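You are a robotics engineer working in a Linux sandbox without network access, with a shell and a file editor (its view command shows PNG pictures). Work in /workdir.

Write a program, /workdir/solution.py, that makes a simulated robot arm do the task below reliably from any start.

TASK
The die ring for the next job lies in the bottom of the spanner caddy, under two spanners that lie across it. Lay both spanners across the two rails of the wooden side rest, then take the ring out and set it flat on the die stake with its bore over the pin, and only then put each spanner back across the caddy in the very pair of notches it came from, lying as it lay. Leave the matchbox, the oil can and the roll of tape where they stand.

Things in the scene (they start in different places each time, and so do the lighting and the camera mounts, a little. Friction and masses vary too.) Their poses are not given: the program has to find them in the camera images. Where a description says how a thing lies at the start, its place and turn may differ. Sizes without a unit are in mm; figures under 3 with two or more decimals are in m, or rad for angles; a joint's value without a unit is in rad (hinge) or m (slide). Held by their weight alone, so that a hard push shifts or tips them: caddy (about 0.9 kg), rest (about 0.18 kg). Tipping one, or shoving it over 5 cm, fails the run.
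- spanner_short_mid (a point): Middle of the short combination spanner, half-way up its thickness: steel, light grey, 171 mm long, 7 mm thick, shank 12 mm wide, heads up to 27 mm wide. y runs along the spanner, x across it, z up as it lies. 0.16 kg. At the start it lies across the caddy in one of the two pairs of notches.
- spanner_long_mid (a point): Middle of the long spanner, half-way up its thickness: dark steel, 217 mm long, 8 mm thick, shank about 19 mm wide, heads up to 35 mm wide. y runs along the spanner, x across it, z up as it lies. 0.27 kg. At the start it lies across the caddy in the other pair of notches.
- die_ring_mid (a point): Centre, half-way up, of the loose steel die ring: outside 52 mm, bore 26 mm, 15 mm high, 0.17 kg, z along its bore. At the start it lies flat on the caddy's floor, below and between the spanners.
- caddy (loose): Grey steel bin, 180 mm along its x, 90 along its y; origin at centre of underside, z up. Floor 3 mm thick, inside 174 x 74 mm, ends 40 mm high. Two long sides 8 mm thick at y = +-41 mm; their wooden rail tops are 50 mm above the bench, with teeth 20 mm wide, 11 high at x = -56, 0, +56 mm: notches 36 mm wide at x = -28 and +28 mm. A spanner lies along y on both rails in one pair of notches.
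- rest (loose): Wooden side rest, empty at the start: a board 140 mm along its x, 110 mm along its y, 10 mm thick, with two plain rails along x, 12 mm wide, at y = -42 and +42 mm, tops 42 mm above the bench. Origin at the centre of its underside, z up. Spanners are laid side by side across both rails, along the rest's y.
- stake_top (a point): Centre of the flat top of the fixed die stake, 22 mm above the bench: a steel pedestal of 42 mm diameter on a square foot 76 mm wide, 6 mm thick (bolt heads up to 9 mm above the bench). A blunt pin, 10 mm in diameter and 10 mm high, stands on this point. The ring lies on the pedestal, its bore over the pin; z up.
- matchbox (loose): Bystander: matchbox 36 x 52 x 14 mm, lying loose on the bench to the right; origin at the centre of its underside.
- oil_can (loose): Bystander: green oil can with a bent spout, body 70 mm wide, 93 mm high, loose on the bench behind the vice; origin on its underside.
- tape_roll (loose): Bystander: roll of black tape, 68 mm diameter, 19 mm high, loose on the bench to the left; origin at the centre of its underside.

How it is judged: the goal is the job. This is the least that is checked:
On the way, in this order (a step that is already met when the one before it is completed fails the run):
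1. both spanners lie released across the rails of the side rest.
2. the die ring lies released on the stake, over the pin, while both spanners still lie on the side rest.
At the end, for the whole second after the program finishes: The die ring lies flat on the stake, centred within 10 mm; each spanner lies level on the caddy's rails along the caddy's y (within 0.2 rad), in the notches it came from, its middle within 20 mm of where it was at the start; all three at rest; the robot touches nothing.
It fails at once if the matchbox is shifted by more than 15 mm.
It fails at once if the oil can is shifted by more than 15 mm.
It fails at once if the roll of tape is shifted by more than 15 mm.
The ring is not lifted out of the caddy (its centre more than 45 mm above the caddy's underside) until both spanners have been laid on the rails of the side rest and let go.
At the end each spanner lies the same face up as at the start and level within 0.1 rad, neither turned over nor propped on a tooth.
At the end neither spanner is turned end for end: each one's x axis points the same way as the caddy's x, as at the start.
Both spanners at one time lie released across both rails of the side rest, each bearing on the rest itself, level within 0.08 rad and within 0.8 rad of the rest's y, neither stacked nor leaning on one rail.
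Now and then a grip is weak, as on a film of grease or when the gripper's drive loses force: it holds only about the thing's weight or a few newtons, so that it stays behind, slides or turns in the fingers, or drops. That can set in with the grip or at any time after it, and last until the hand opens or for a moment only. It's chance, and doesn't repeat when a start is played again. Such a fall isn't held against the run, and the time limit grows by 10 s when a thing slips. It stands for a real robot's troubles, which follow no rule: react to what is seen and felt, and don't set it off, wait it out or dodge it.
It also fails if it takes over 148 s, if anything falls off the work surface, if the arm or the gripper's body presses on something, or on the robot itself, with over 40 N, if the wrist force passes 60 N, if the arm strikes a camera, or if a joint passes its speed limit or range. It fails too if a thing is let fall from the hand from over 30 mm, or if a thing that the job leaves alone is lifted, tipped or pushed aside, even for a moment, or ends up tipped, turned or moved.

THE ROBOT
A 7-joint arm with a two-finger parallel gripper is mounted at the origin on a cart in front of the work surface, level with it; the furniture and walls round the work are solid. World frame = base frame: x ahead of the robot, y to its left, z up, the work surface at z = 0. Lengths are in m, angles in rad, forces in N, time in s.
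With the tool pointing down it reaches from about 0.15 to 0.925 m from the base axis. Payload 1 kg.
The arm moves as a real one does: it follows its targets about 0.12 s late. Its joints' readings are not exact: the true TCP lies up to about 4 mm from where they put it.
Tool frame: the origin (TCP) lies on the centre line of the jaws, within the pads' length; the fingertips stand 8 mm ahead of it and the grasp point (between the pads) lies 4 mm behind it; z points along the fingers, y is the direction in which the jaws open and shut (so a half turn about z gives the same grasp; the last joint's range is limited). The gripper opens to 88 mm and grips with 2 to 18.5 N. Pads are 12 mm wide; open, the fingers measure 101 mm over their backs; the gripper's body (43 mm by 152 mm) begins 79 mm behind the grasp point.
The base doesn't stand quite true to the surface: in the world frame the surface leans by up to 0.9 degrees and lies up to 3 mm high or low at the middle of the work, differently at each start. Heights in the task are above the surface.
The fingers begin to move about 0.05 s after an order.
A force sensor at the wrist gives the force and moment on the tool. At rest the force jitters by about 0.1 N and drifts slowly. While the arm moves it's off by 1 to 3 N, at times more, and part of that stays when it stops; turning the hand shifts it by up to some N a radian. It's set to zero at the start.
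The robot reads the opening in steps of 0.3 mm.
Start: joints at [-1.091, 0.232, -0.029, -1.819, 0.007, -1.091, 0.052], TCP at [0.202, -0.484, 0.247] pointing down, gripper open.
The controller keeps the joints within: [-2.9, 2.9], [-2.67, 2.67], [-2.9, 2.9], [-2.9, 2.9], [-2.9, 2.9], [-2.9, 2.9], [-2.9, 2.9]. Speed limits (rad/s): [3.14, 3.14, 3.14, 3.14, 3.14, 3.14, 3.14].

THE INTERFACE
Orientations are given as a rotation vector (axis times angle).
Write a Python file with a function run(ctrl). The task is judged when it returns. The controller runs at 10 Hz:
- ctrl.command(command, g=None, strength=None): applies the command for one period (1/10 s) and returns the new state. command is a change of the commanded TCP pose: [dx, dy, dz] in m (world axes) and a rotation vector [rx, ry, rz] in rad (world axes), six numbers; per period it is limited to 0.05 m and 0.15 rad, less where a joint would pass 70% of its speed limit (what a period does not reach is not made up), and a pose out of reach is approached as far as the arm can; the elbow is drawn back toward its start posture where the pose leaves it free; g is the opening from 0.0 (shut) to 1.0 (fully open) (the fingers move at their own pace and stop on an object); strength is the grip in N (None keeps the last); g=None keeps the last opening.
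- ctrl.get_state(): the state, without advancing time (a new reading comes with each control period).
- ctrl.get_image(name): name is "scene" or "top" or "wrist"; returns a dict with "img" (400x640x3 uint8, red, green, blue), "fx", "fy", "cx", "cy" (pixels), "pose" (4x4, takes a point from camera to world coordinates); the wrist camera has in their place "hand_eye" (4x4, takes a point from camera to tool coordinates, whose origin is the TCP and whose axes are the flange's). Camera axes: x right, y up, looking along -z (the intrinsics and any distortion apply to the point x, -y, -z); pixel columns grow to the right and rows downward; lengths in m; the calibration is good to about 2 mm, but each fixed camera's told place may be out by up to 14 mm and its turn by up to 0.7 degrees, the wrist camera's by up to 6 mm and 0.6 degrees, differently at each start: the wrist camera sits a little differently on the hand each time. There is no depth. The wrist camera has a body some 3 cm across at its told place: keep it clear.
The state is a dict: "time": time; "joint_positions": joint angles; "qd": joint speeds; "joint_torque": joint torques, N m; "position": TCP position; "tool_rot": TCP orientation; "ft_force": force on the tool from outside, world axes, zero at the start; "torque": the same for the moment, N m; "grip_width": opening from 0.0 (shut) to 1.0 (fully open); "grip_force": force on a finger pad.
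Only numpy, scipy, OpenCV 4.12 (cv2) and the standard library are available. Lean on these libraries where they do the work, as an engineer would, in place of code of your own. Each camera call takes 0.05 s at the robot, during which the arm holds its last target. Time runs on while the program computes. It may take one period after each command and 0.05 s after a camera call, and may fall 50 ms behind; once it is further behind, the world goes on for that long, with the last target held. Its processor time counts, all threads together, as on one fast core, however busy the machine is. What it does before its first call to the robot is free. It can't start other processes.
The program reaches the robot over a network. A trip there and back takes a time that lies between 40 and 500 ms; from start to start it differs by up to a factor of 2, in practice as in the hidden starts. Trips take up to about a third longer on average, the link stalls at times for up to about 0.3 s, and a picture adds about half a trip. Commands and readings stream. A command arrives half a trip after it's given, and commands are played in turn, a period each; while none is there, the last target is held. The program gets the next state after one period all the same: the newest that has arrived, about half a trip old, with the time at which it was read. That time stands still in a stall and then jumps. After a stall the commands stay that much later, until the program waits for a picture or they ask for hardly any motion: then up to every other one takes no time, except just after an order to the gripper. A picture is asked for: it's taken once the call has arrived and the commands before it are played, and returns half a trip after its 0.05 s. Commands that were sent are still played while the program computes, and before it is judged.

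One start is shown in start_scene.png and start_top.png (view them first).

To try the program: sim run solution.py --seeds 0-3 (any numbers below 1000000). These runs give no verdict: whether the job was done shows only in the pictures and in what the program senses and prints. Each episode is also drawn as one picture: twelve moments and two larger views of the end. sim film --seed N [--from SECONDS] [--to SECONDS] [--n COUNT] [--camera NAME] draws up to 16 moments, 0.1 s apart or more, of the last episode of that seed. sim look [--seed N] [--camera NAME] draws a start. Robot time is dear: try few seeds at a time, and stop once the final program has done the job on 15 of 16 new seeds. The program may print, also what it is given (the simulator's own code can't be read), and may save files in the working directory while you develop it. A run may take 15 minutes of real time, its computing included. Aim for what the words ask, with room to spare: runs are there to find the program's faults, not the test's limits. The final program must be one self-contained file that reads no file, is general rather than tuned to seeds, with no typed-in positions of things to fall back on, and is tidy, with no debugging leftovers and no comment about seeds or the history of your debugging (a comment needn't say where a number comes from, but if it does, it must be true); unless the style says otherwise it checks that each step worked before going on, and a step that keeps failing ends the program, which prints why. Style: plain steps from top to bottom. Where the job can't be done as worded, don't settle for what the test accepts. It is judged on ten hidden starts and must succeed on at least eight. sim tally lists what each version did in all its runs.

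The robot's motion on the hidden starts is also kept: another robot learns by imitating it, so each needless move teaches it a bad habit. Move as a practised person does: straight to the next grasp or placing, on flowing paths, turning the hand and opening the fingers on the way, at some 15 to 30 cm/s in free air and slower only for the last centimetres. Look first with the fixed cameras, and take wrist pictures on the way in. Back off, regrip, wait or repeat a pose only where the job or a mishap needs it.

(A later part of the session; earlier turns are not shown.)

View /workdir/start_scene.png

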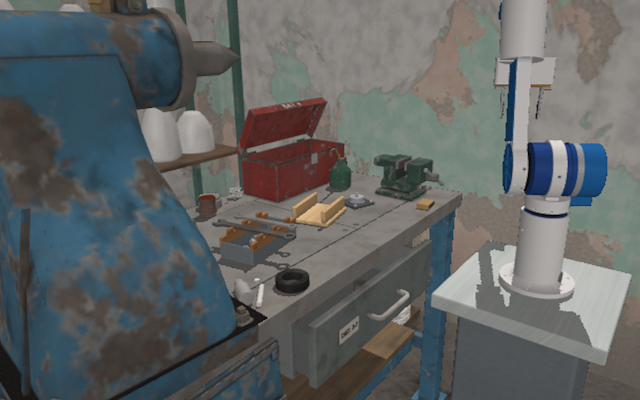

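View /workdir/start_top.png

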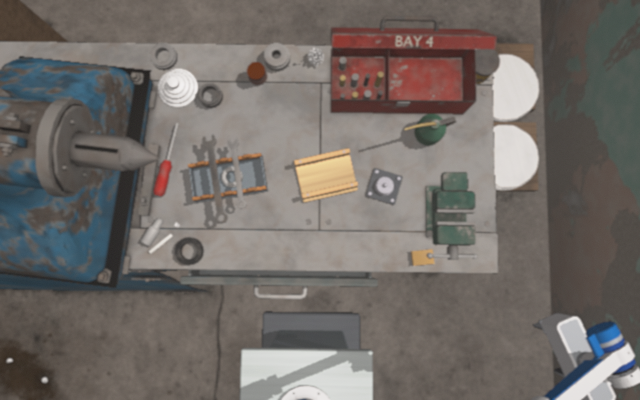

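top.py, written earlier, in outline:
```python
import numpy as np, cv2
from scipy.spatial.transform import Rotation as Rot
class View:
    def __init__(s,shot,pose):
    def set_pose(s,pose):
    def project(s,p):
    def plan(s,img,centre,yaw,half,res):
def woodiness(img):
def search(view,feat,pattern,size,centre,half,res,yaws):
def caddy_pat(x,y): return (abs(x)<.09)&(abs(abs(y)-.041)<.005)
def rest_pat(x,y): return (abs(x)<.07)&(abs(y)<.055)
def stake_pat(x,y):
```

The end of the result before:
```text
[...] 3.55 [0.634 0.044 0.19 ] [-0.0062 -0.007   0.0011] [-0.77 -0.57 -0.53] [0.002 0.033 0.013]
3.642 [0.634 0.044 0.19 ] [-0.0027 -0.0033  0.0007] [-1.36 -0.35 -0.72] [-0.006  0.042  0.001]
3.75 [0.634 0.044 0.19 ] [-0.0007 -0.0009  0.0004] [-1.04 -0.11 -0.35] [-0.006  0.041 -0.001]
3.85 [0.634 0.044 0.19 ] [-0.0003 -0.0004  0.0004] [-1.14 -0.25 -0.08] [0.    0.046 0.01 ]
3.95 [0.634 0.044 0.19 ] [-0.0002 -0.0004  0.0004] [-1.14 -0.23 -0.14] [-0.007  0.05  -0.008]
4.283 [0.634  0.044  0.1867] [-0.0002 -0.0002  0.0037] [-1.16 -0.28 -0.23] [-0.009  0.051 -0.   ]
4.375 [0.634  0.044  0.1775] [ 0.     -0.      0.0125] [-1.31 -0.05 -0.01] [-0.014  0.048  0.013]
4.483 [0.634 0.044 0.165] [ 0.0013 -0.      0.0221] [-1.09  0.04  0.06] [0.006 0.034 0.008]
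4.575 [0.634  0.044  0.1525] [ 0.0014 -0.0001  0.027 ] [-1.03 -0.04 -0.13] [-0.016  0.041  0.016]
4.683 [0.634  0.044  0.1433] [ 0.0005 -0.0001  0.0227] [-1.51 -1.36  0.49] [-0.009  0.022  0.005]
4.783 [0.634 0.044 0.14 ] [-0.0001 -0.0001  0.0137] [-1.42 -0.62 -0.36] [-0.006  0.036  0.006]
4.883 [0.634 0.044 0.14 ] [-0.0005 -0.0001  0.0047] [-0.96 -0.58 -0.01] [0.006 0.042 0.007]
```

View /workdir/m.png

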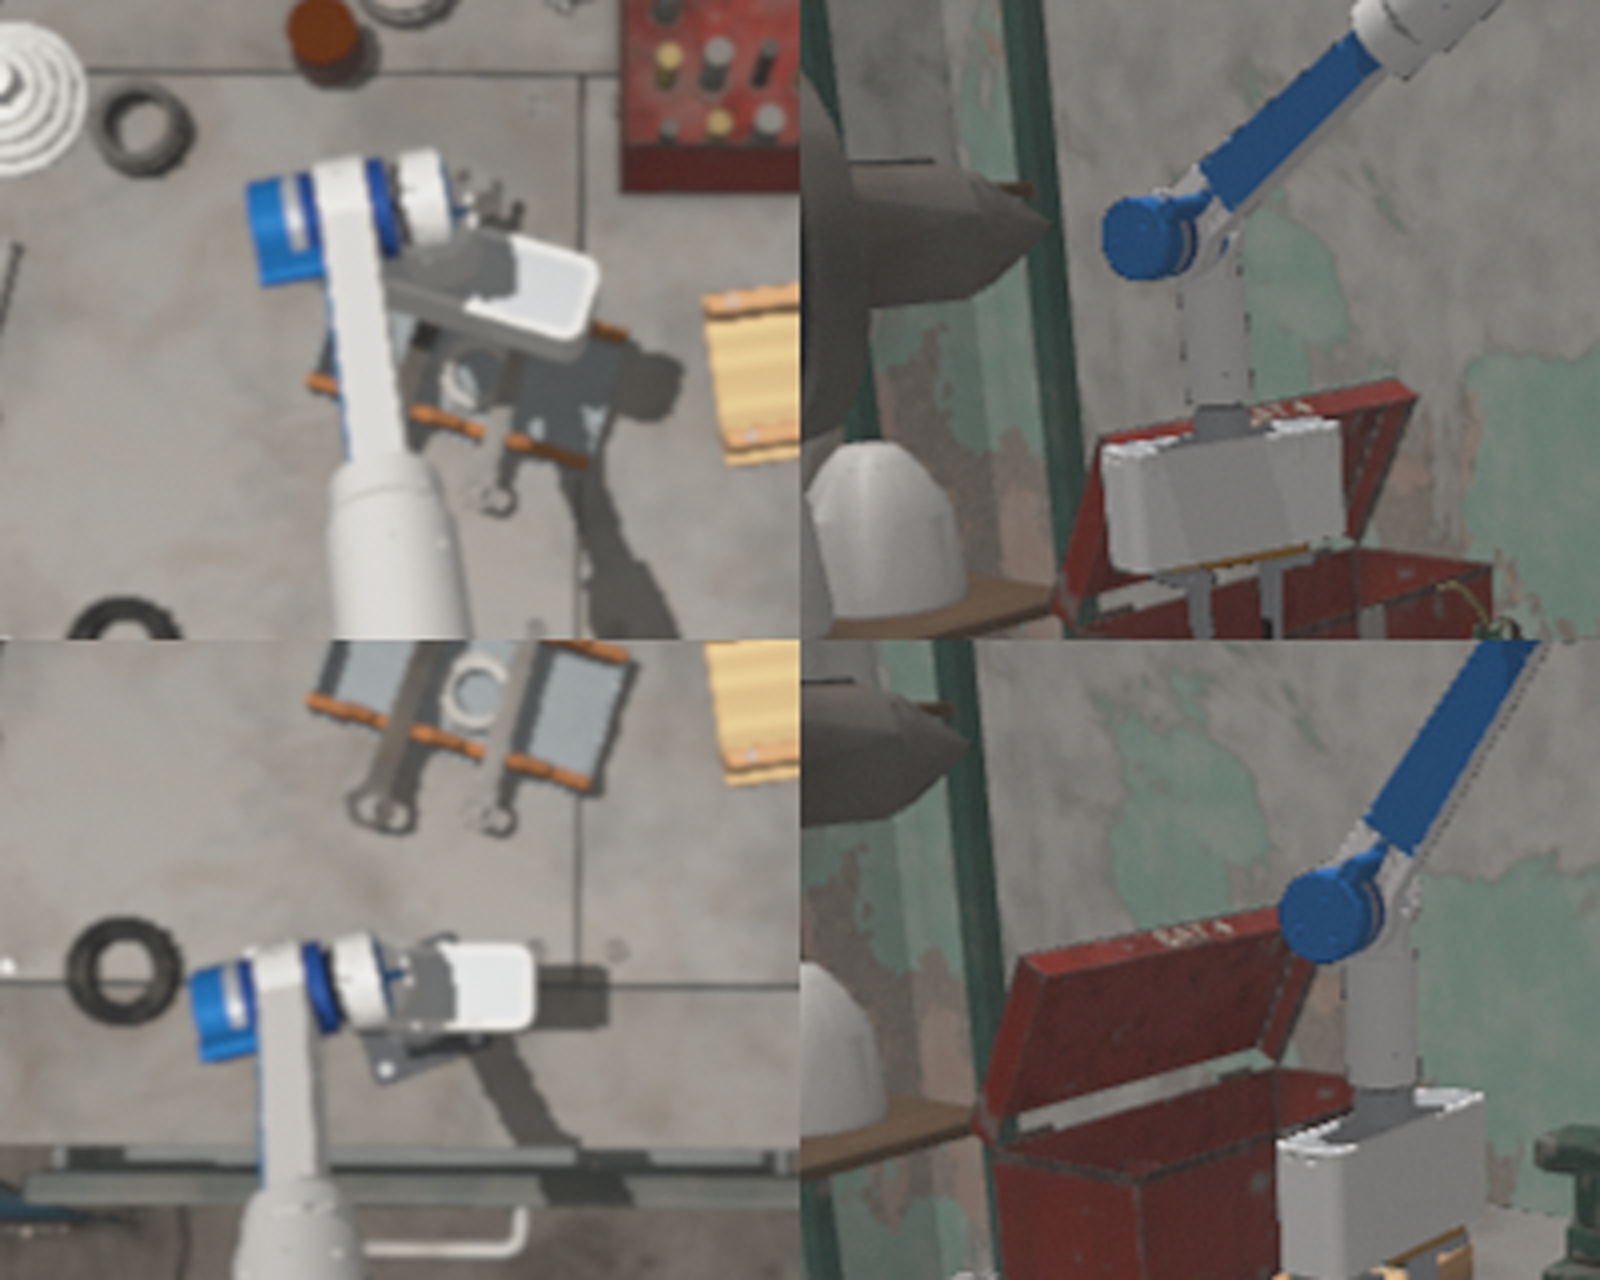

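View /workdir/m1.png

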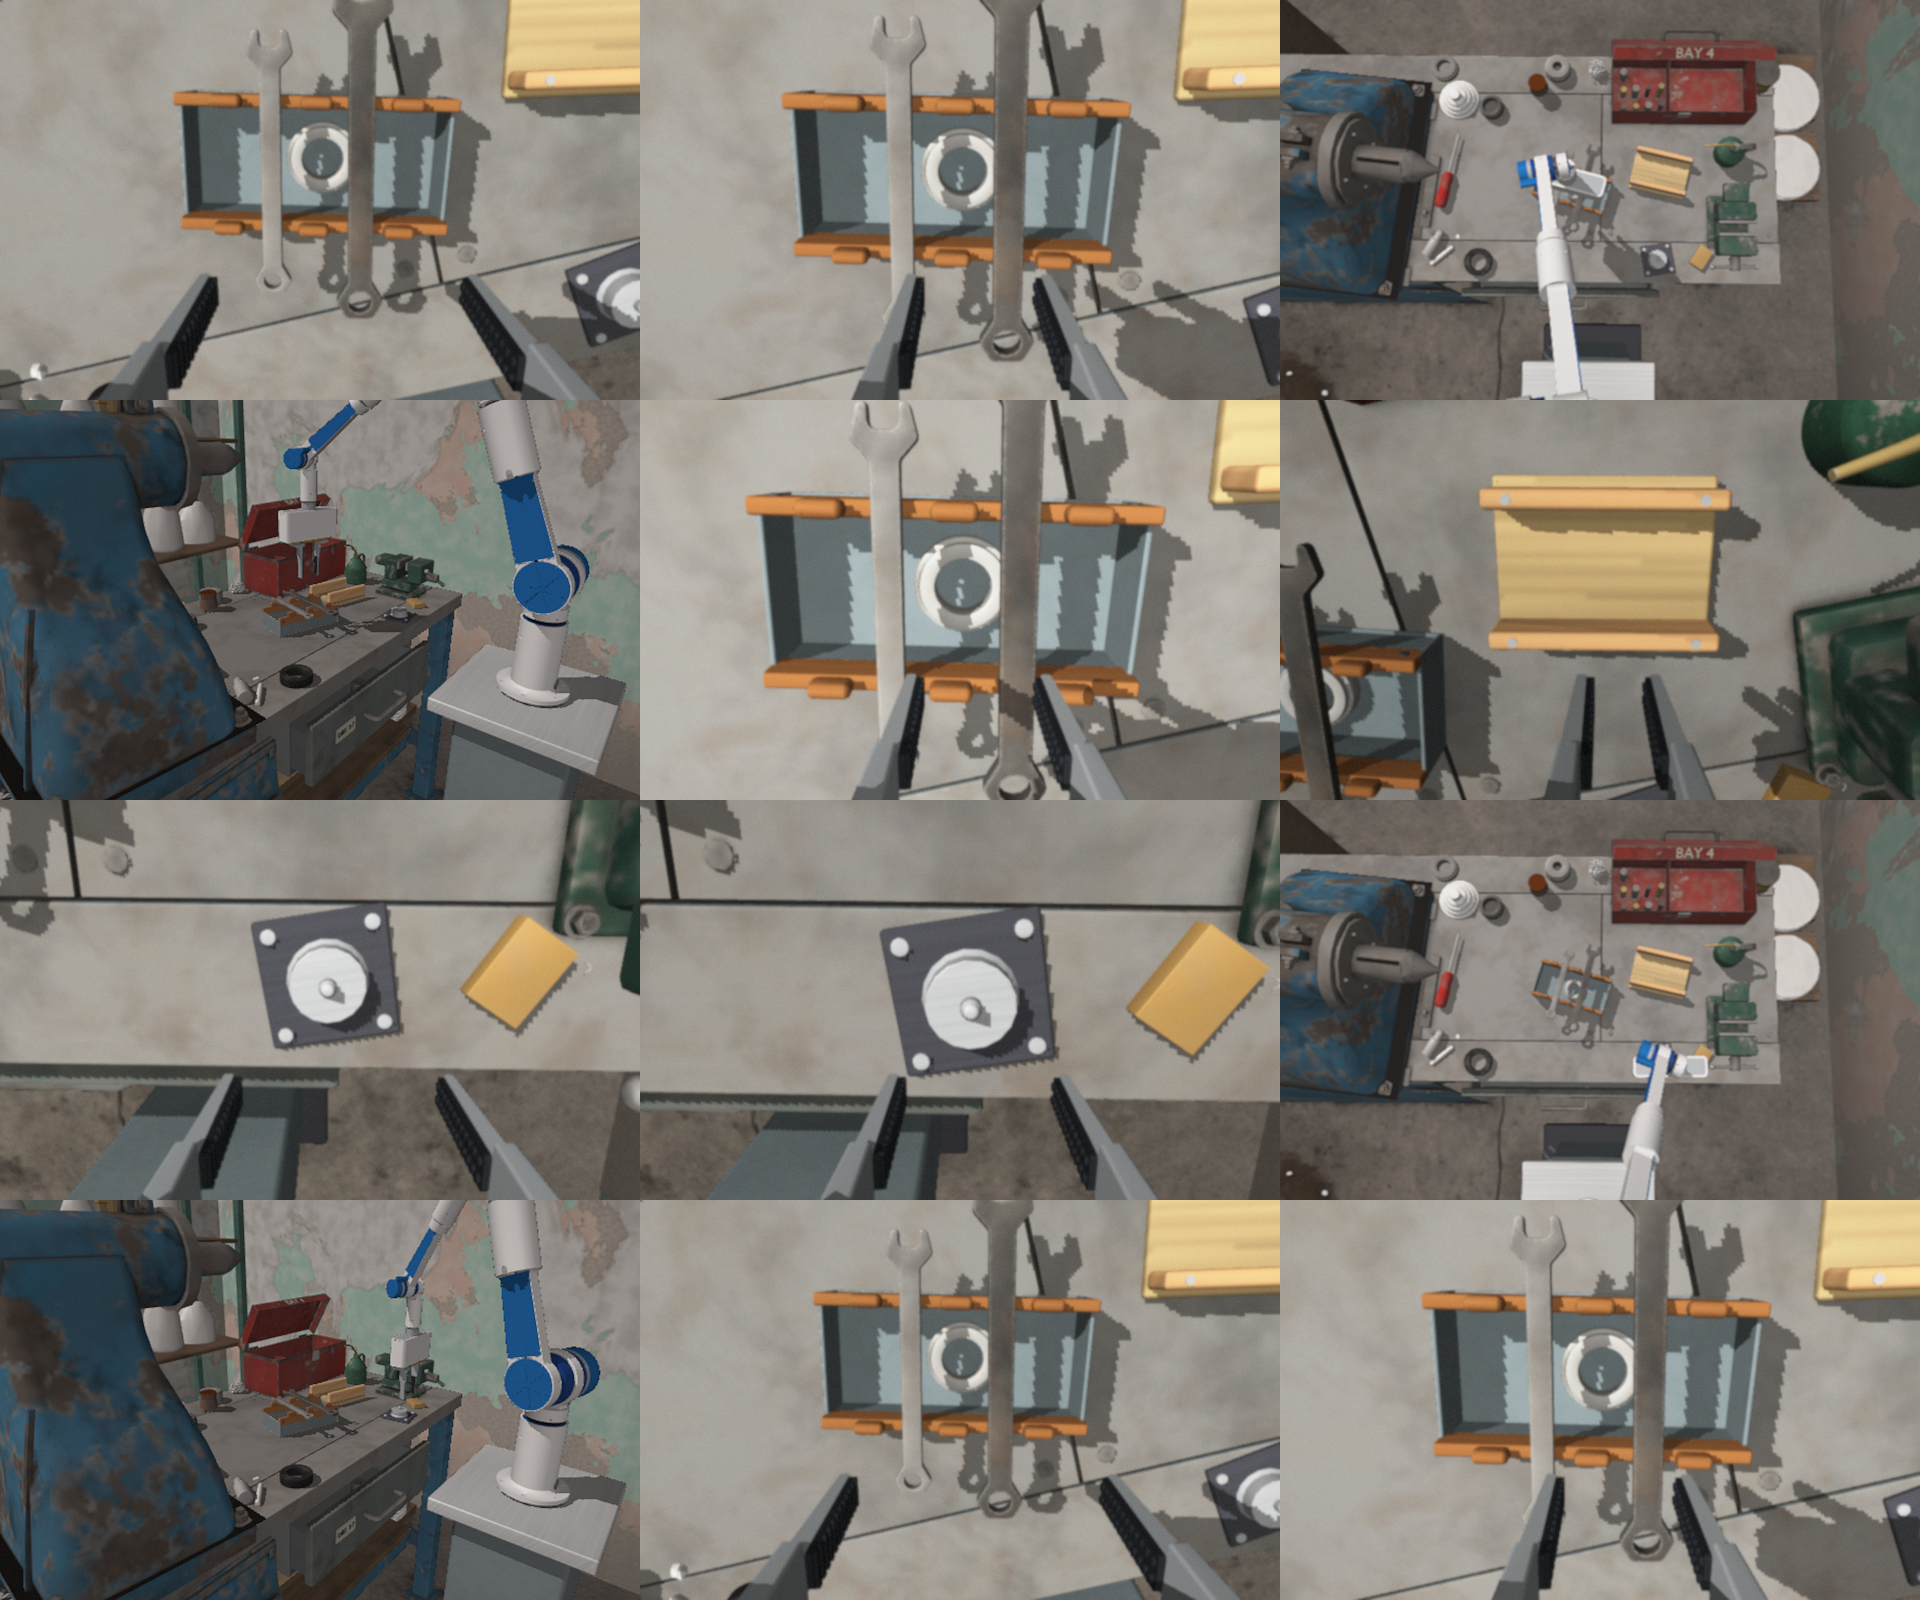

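```bash
cd /workdir; cat > kin.py <<'E'
from top import *
import pickle,glob
from scipy.optimize import least_squares
np.set_printoptions(precision=4,suppress=True)
S=[]
F=sorted(glob.glob('d/q_*'))
for f in F:
    o,log,pics=pickle.load(open(f,'rb')); S+=[s for c,s in log]
Q=np.array([s['joint_positions'] for s in S]);P=np.array([s['position'] for s in S]);R=Rot.from_rotvec([s['tool_rot'] for s in S])
sg=(1,1,1,-1,1,-1,1)
def fk(Q,p):
    Rr=Rot.identity(len(Q));x=np.zeros((len(Q),3));pts=[]
    off={0:[0,p[4],p[0]],2:[0,p[5],p[1]],4:[0,p[6],p[2]],6:[0,0,p[3]],1:[0,p[7],0],3:[0,p[8],0],5:[0,p[9],0]}
    for i,ax in enumerate('zyzyzyz'):
        Rr=Rr*Rot.from_euler(ax,sg[i]*Q[:,i]); pts.append((x,Rr))
        x=x+Rr.apply(off[i])
    return x,Rr,pts
p0=np.array([.21,.5,.45,.27,0,0,0,0,0,0])
r=least_squares(lambda p:np.r_[(fk(Q,p)[0]-P).ravel(),(p-p0)*[.001,0,0,.3,.01,.01,.01,.01,.01,.01]],p0);PAR=r.x
if __name__=='__main__':
  print(r.x,r.fun.std(),(fk(Q,r.x)[1].inv()*R)[0].as_rotvec())
  o,log,pics=pickle.load(open(F[0],'rb'))
  for i,j,p,q in[(3,4,np.array([252,235])/4+[180,70],np.array([340,238])/4+[160,0]),(9,10,np.array([195,375])/4+[180,150],np.array([522,275])/4+[180,30])]:
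    a,b=[View(pics[k][1],pics[k][1]['pose']) for k in(i,j)]
    X=cv2.triangulatePoints(a.P,b.P,p-.4,q-.4)[:,0];X=X[:3]/X[3];print(X,X-pics[i][2]['position'],a.project(X)-p)
  for f,pp in((F[0],[((413,420),(555,138),2.5)]),(F[1],[((157,165),(241,57),1)])):
    o,log,pics=pickle.load(open(f,'rb'));a,b=[View(pics[k][1],pics[k][1]['pose']) for k in(3,4)]
    for p,q,k in pp:
        X=cv2.triangulatePoints(a.P,b.P,np.array(p)/k,np.array(q)/k)[:,0];print(X[:3]/X[3])
E
python3 kin.py
```

```text
[ 0.221   0.5207  0.4585  0.27    0.0322 -0.0302 -0.0176  0.0322 -0.0302
 -0.0176] 2.7532172200488657e-05 [ 0.      0.     -3.1416]
[0.6181 0.1121 0.4169] [-0.0157  0.0682  0.2766] [3.8975 4.1628]
[0.4146 0.1475 0.3483] [-0.0186  0.0718  0.2782] [3.0672 4.2954]
[0.545  0.2431 0.4358]
[0.5343 0.2607 0.4216]
```

```bash
cd /workdir; cat > t5.py <<'E'
from top import *
import pickle,glob
F=sorted(glob.glob('d/q_*'))
rows=[]
for f in F:
    o,log,pics=pickle.load(open(f,'rb'))
    for k in (1,5):
        im=pics[k][1];v=View(im,im['hand_eye']);w=pics[k][2]['grip_width']*.044
        a=cv2.resize(np.uint8(255*(im['img'][...,::-1]/255.)**.6),None,fx=4,fy=4,interpolation=cv2.INTER_CUBIC)
        for s in(-1,1):
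            pts=np.array([[.006,s*w,-.03],[.006,s*w,.008],[-.006,s*w,.008],[-.006,s*w,-.03]])
            cv2.polylines(a,[np.int32((v.project(pts)+.5)*4-.5)],False,(0,0,255),1)
        rows.append(a[1050:1600,360:2200])
    print(im['hand_eye'],im['fx'],im['cx'],im['cy'])
cv2.imwrite('m.png',np.vstack(rows[:3]))
cv2.imwrite('m1.png',cv2.resize(pics[5][1]['img'][:,80:560,::-1],None,fx=3.5,fy=3.5,interpolation=cv2.INTER_CUBIC))
E
python3 t5.py
```

View /workdir/m.png

View /workdir/m1.png

```text
[[-1.14785916e-04  9.64908928e-01  2.62584742e-01  7.05546579e-02]
 [ 9.99999897e-01 -4.76281987e-06  4.54640246e-04 -5.09475876e-03]
 [ 4.39937076e-04  2.62584767e-01 -9.64908828e-01 -1.38232409e-01]
 [ 0.00000000e+00  0.00000000e+00  0.00000000e+00  1.00000000e+00]] 445.2720295932104 318.3517044146665 199.0257379329571
[[-1.14785916e-04  9.64908928e-01  2.62584742e-01  7.05544007e-02]
 [ 9.99999897e-01 -4.76281987e-06  4.54640246e-04 -5.11730948e-03]
 [ 4.39937076e-04  2.62584767e-01 -9.64908828e-01 -1.38232246e-01]
 [ 0.00000000e+00  0.00000000e+00  0.00000000e+00  1.00000000e+00]] 445.2720295932104 318.3517044146665 199.0257379329571
```

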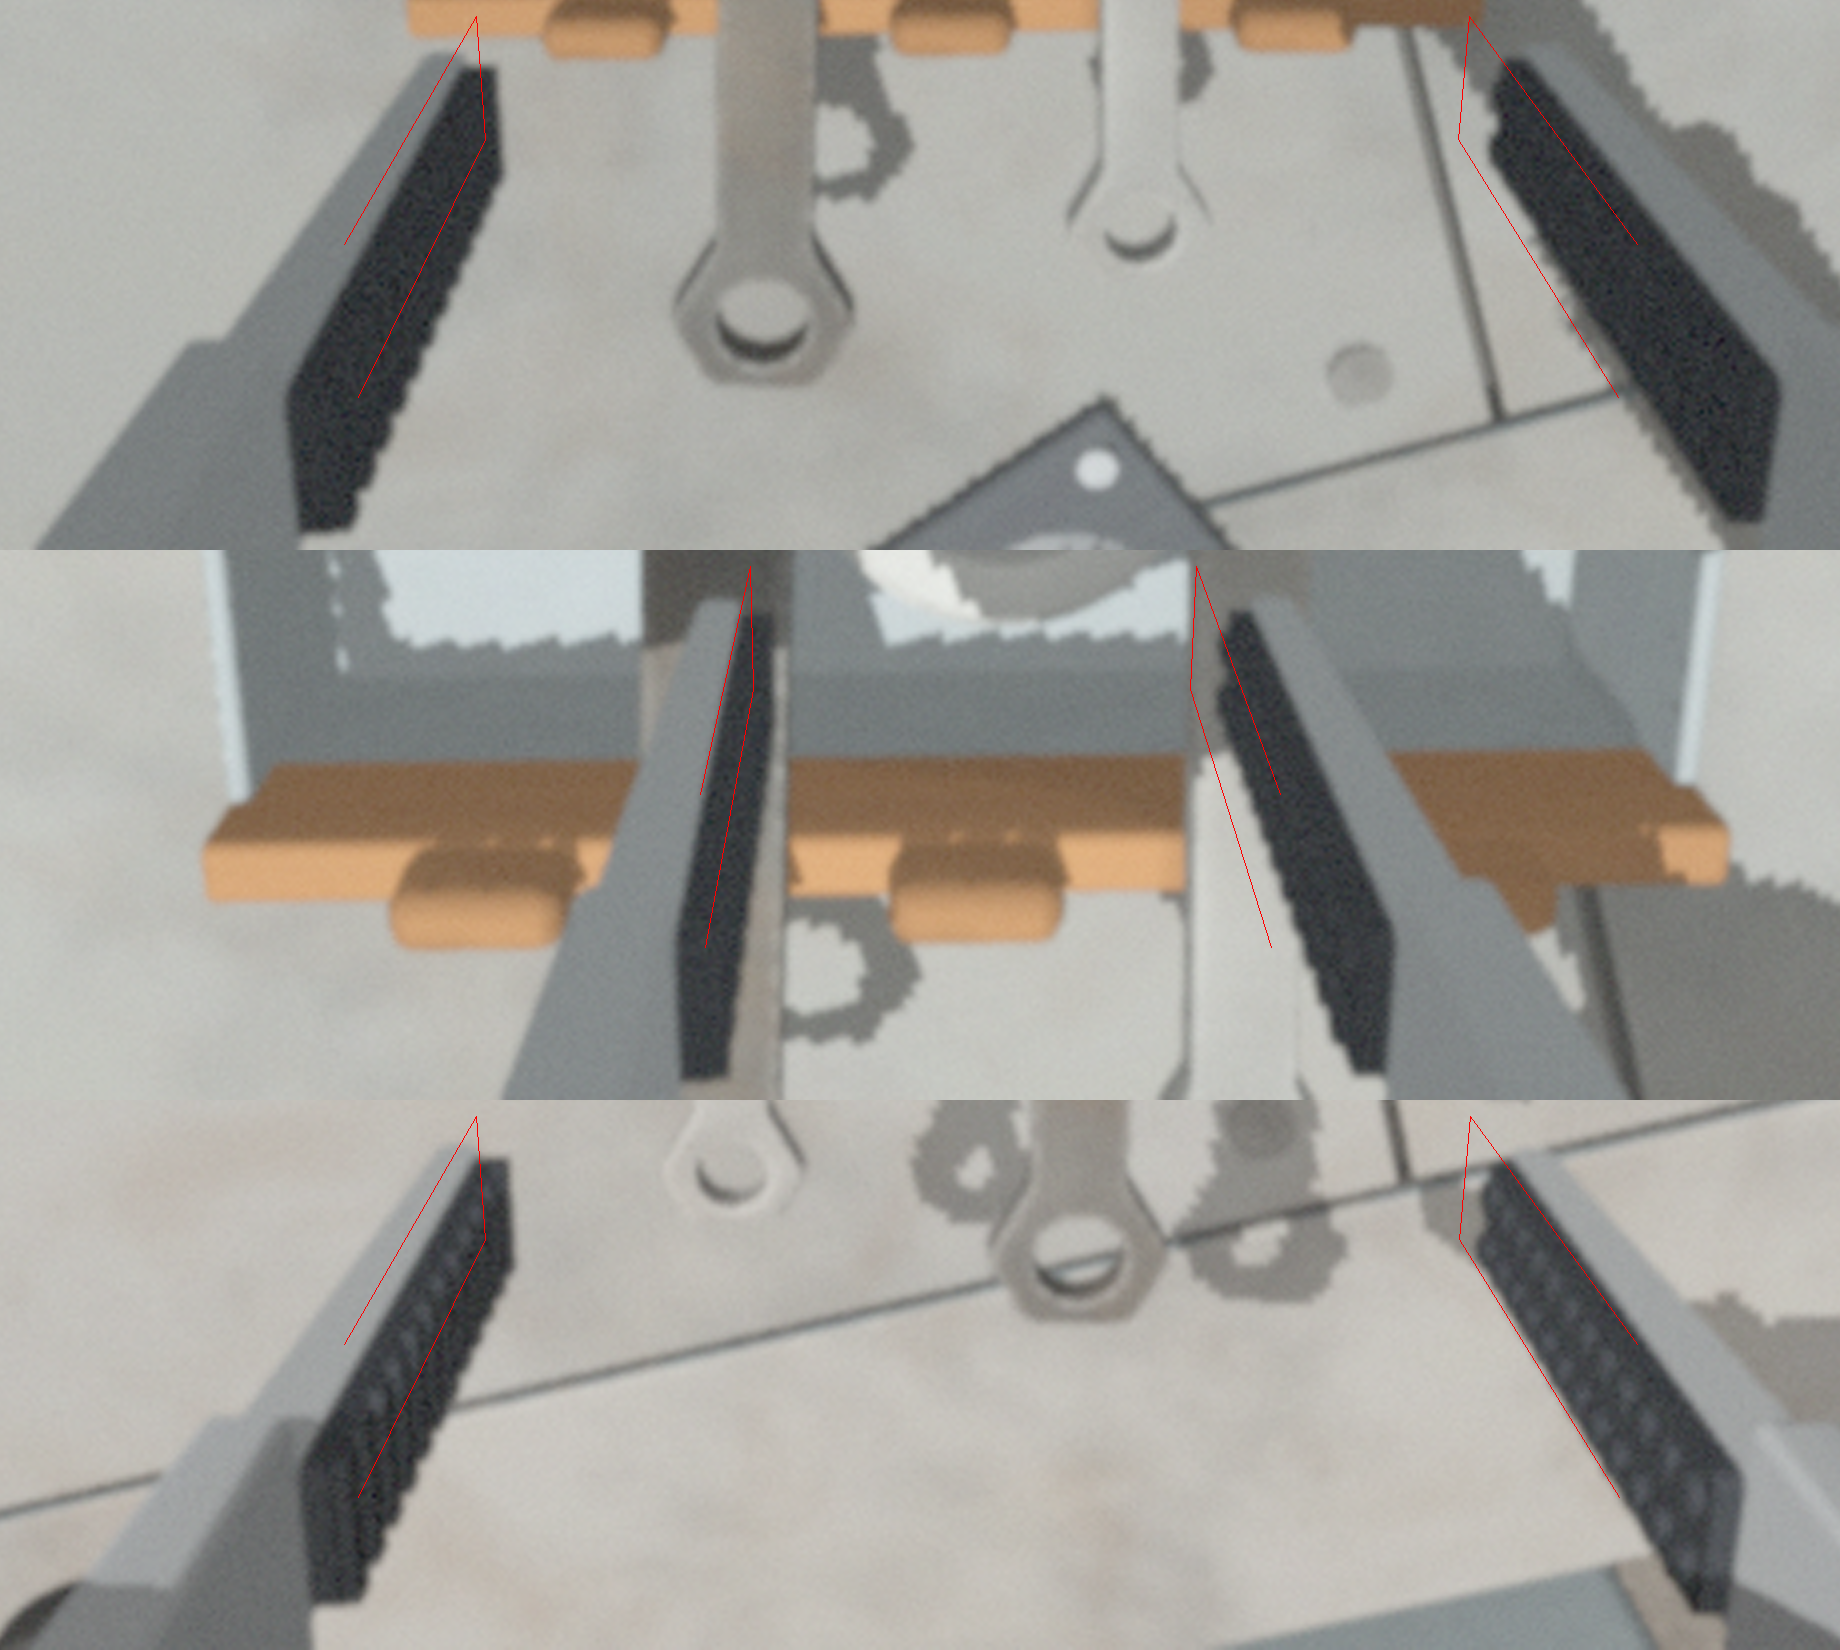

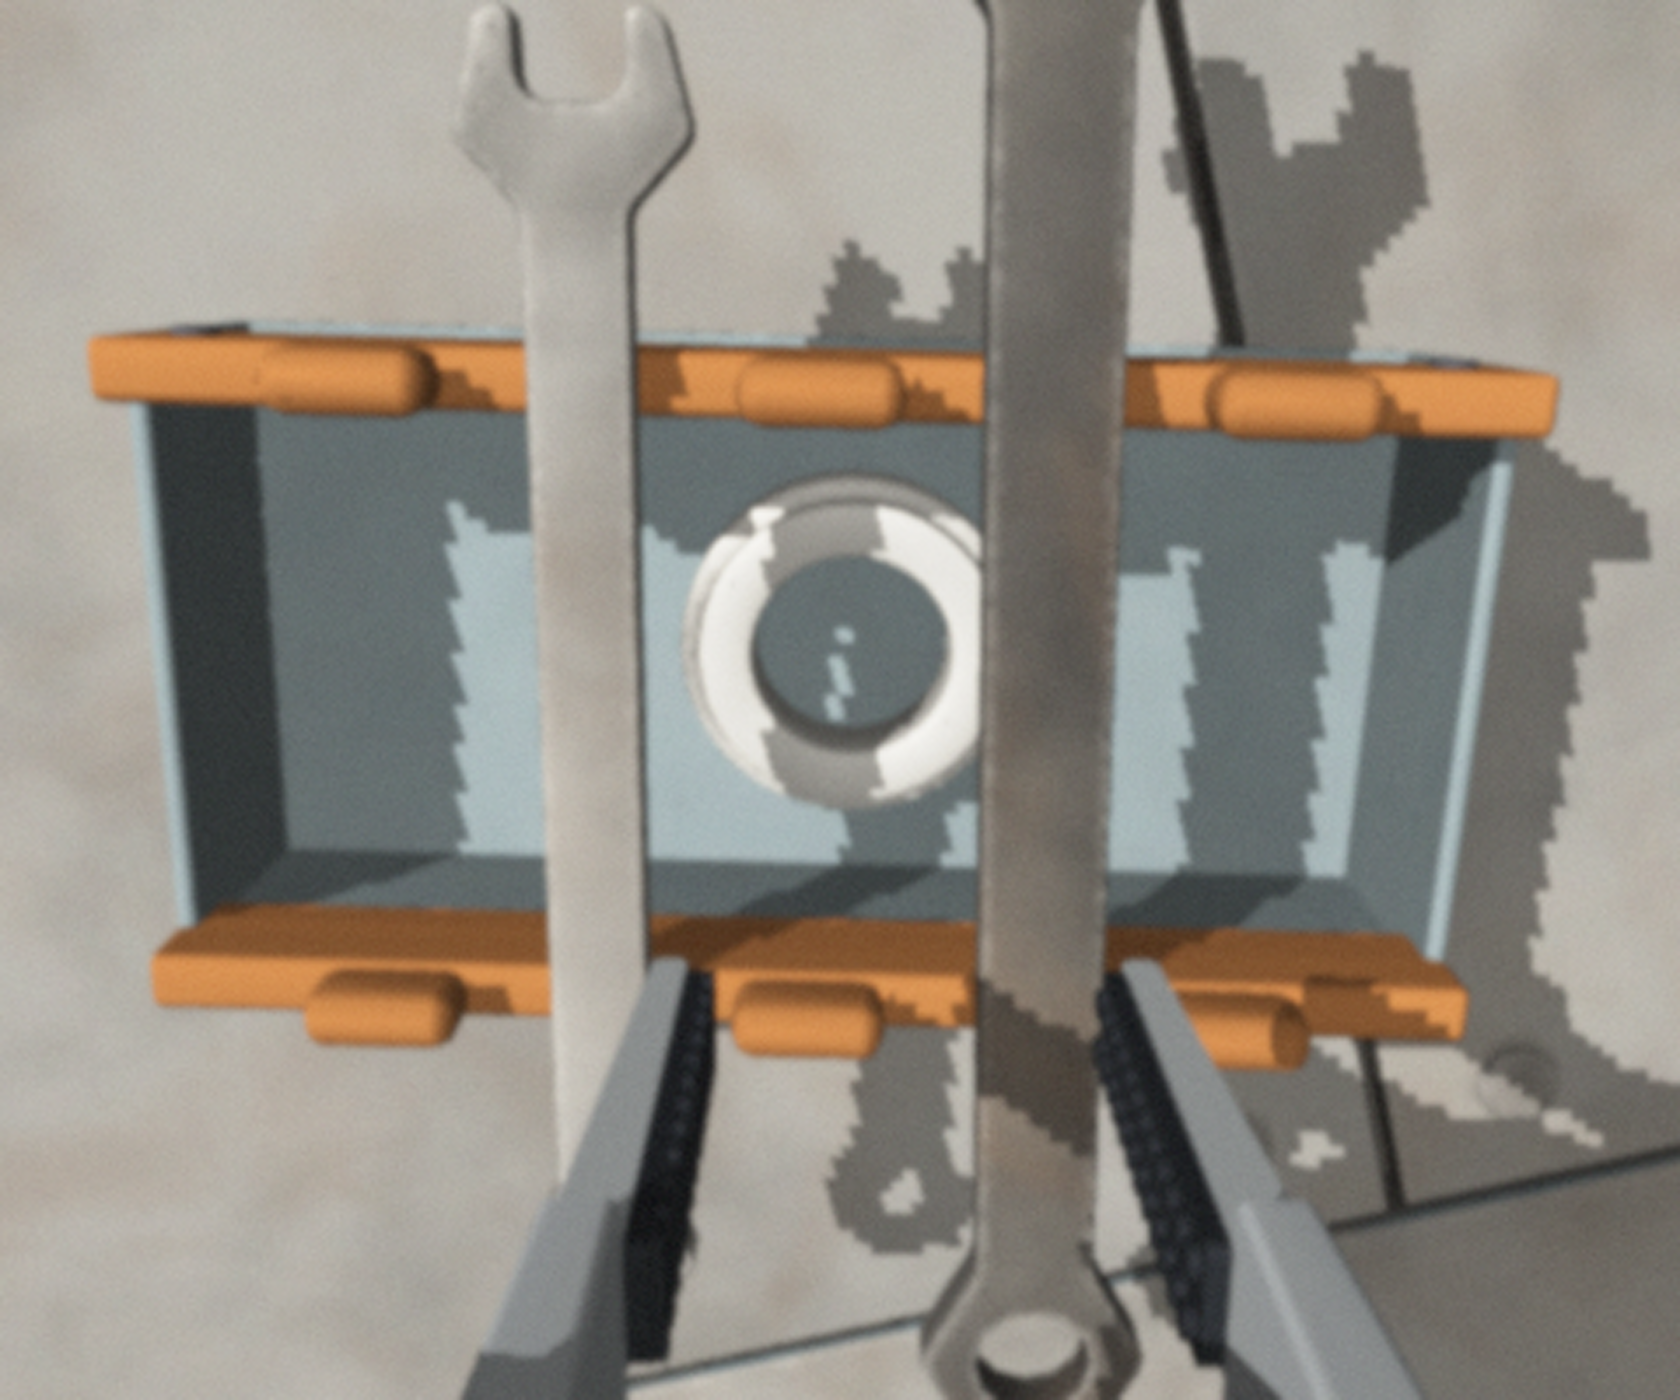

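```bash
cd /workdir; for s in $(seq 0 19); do f=$(sim look --seed $s --camera wrist | cut -d' ' -f2); cp $f d/w$s.png; done; python3 -c "
import cv2,numpy as np
a=[np.uint8(255*(cv2.imread(f'd/w{s}.png')[240:,100:600]/255.)**.7) for s in range(20)]
cv2.imwrite('m.png',np.vstack([np.hstack(a[i:i+4]) for i in range(0,20,4)]))"
```

View /workdir/m.png

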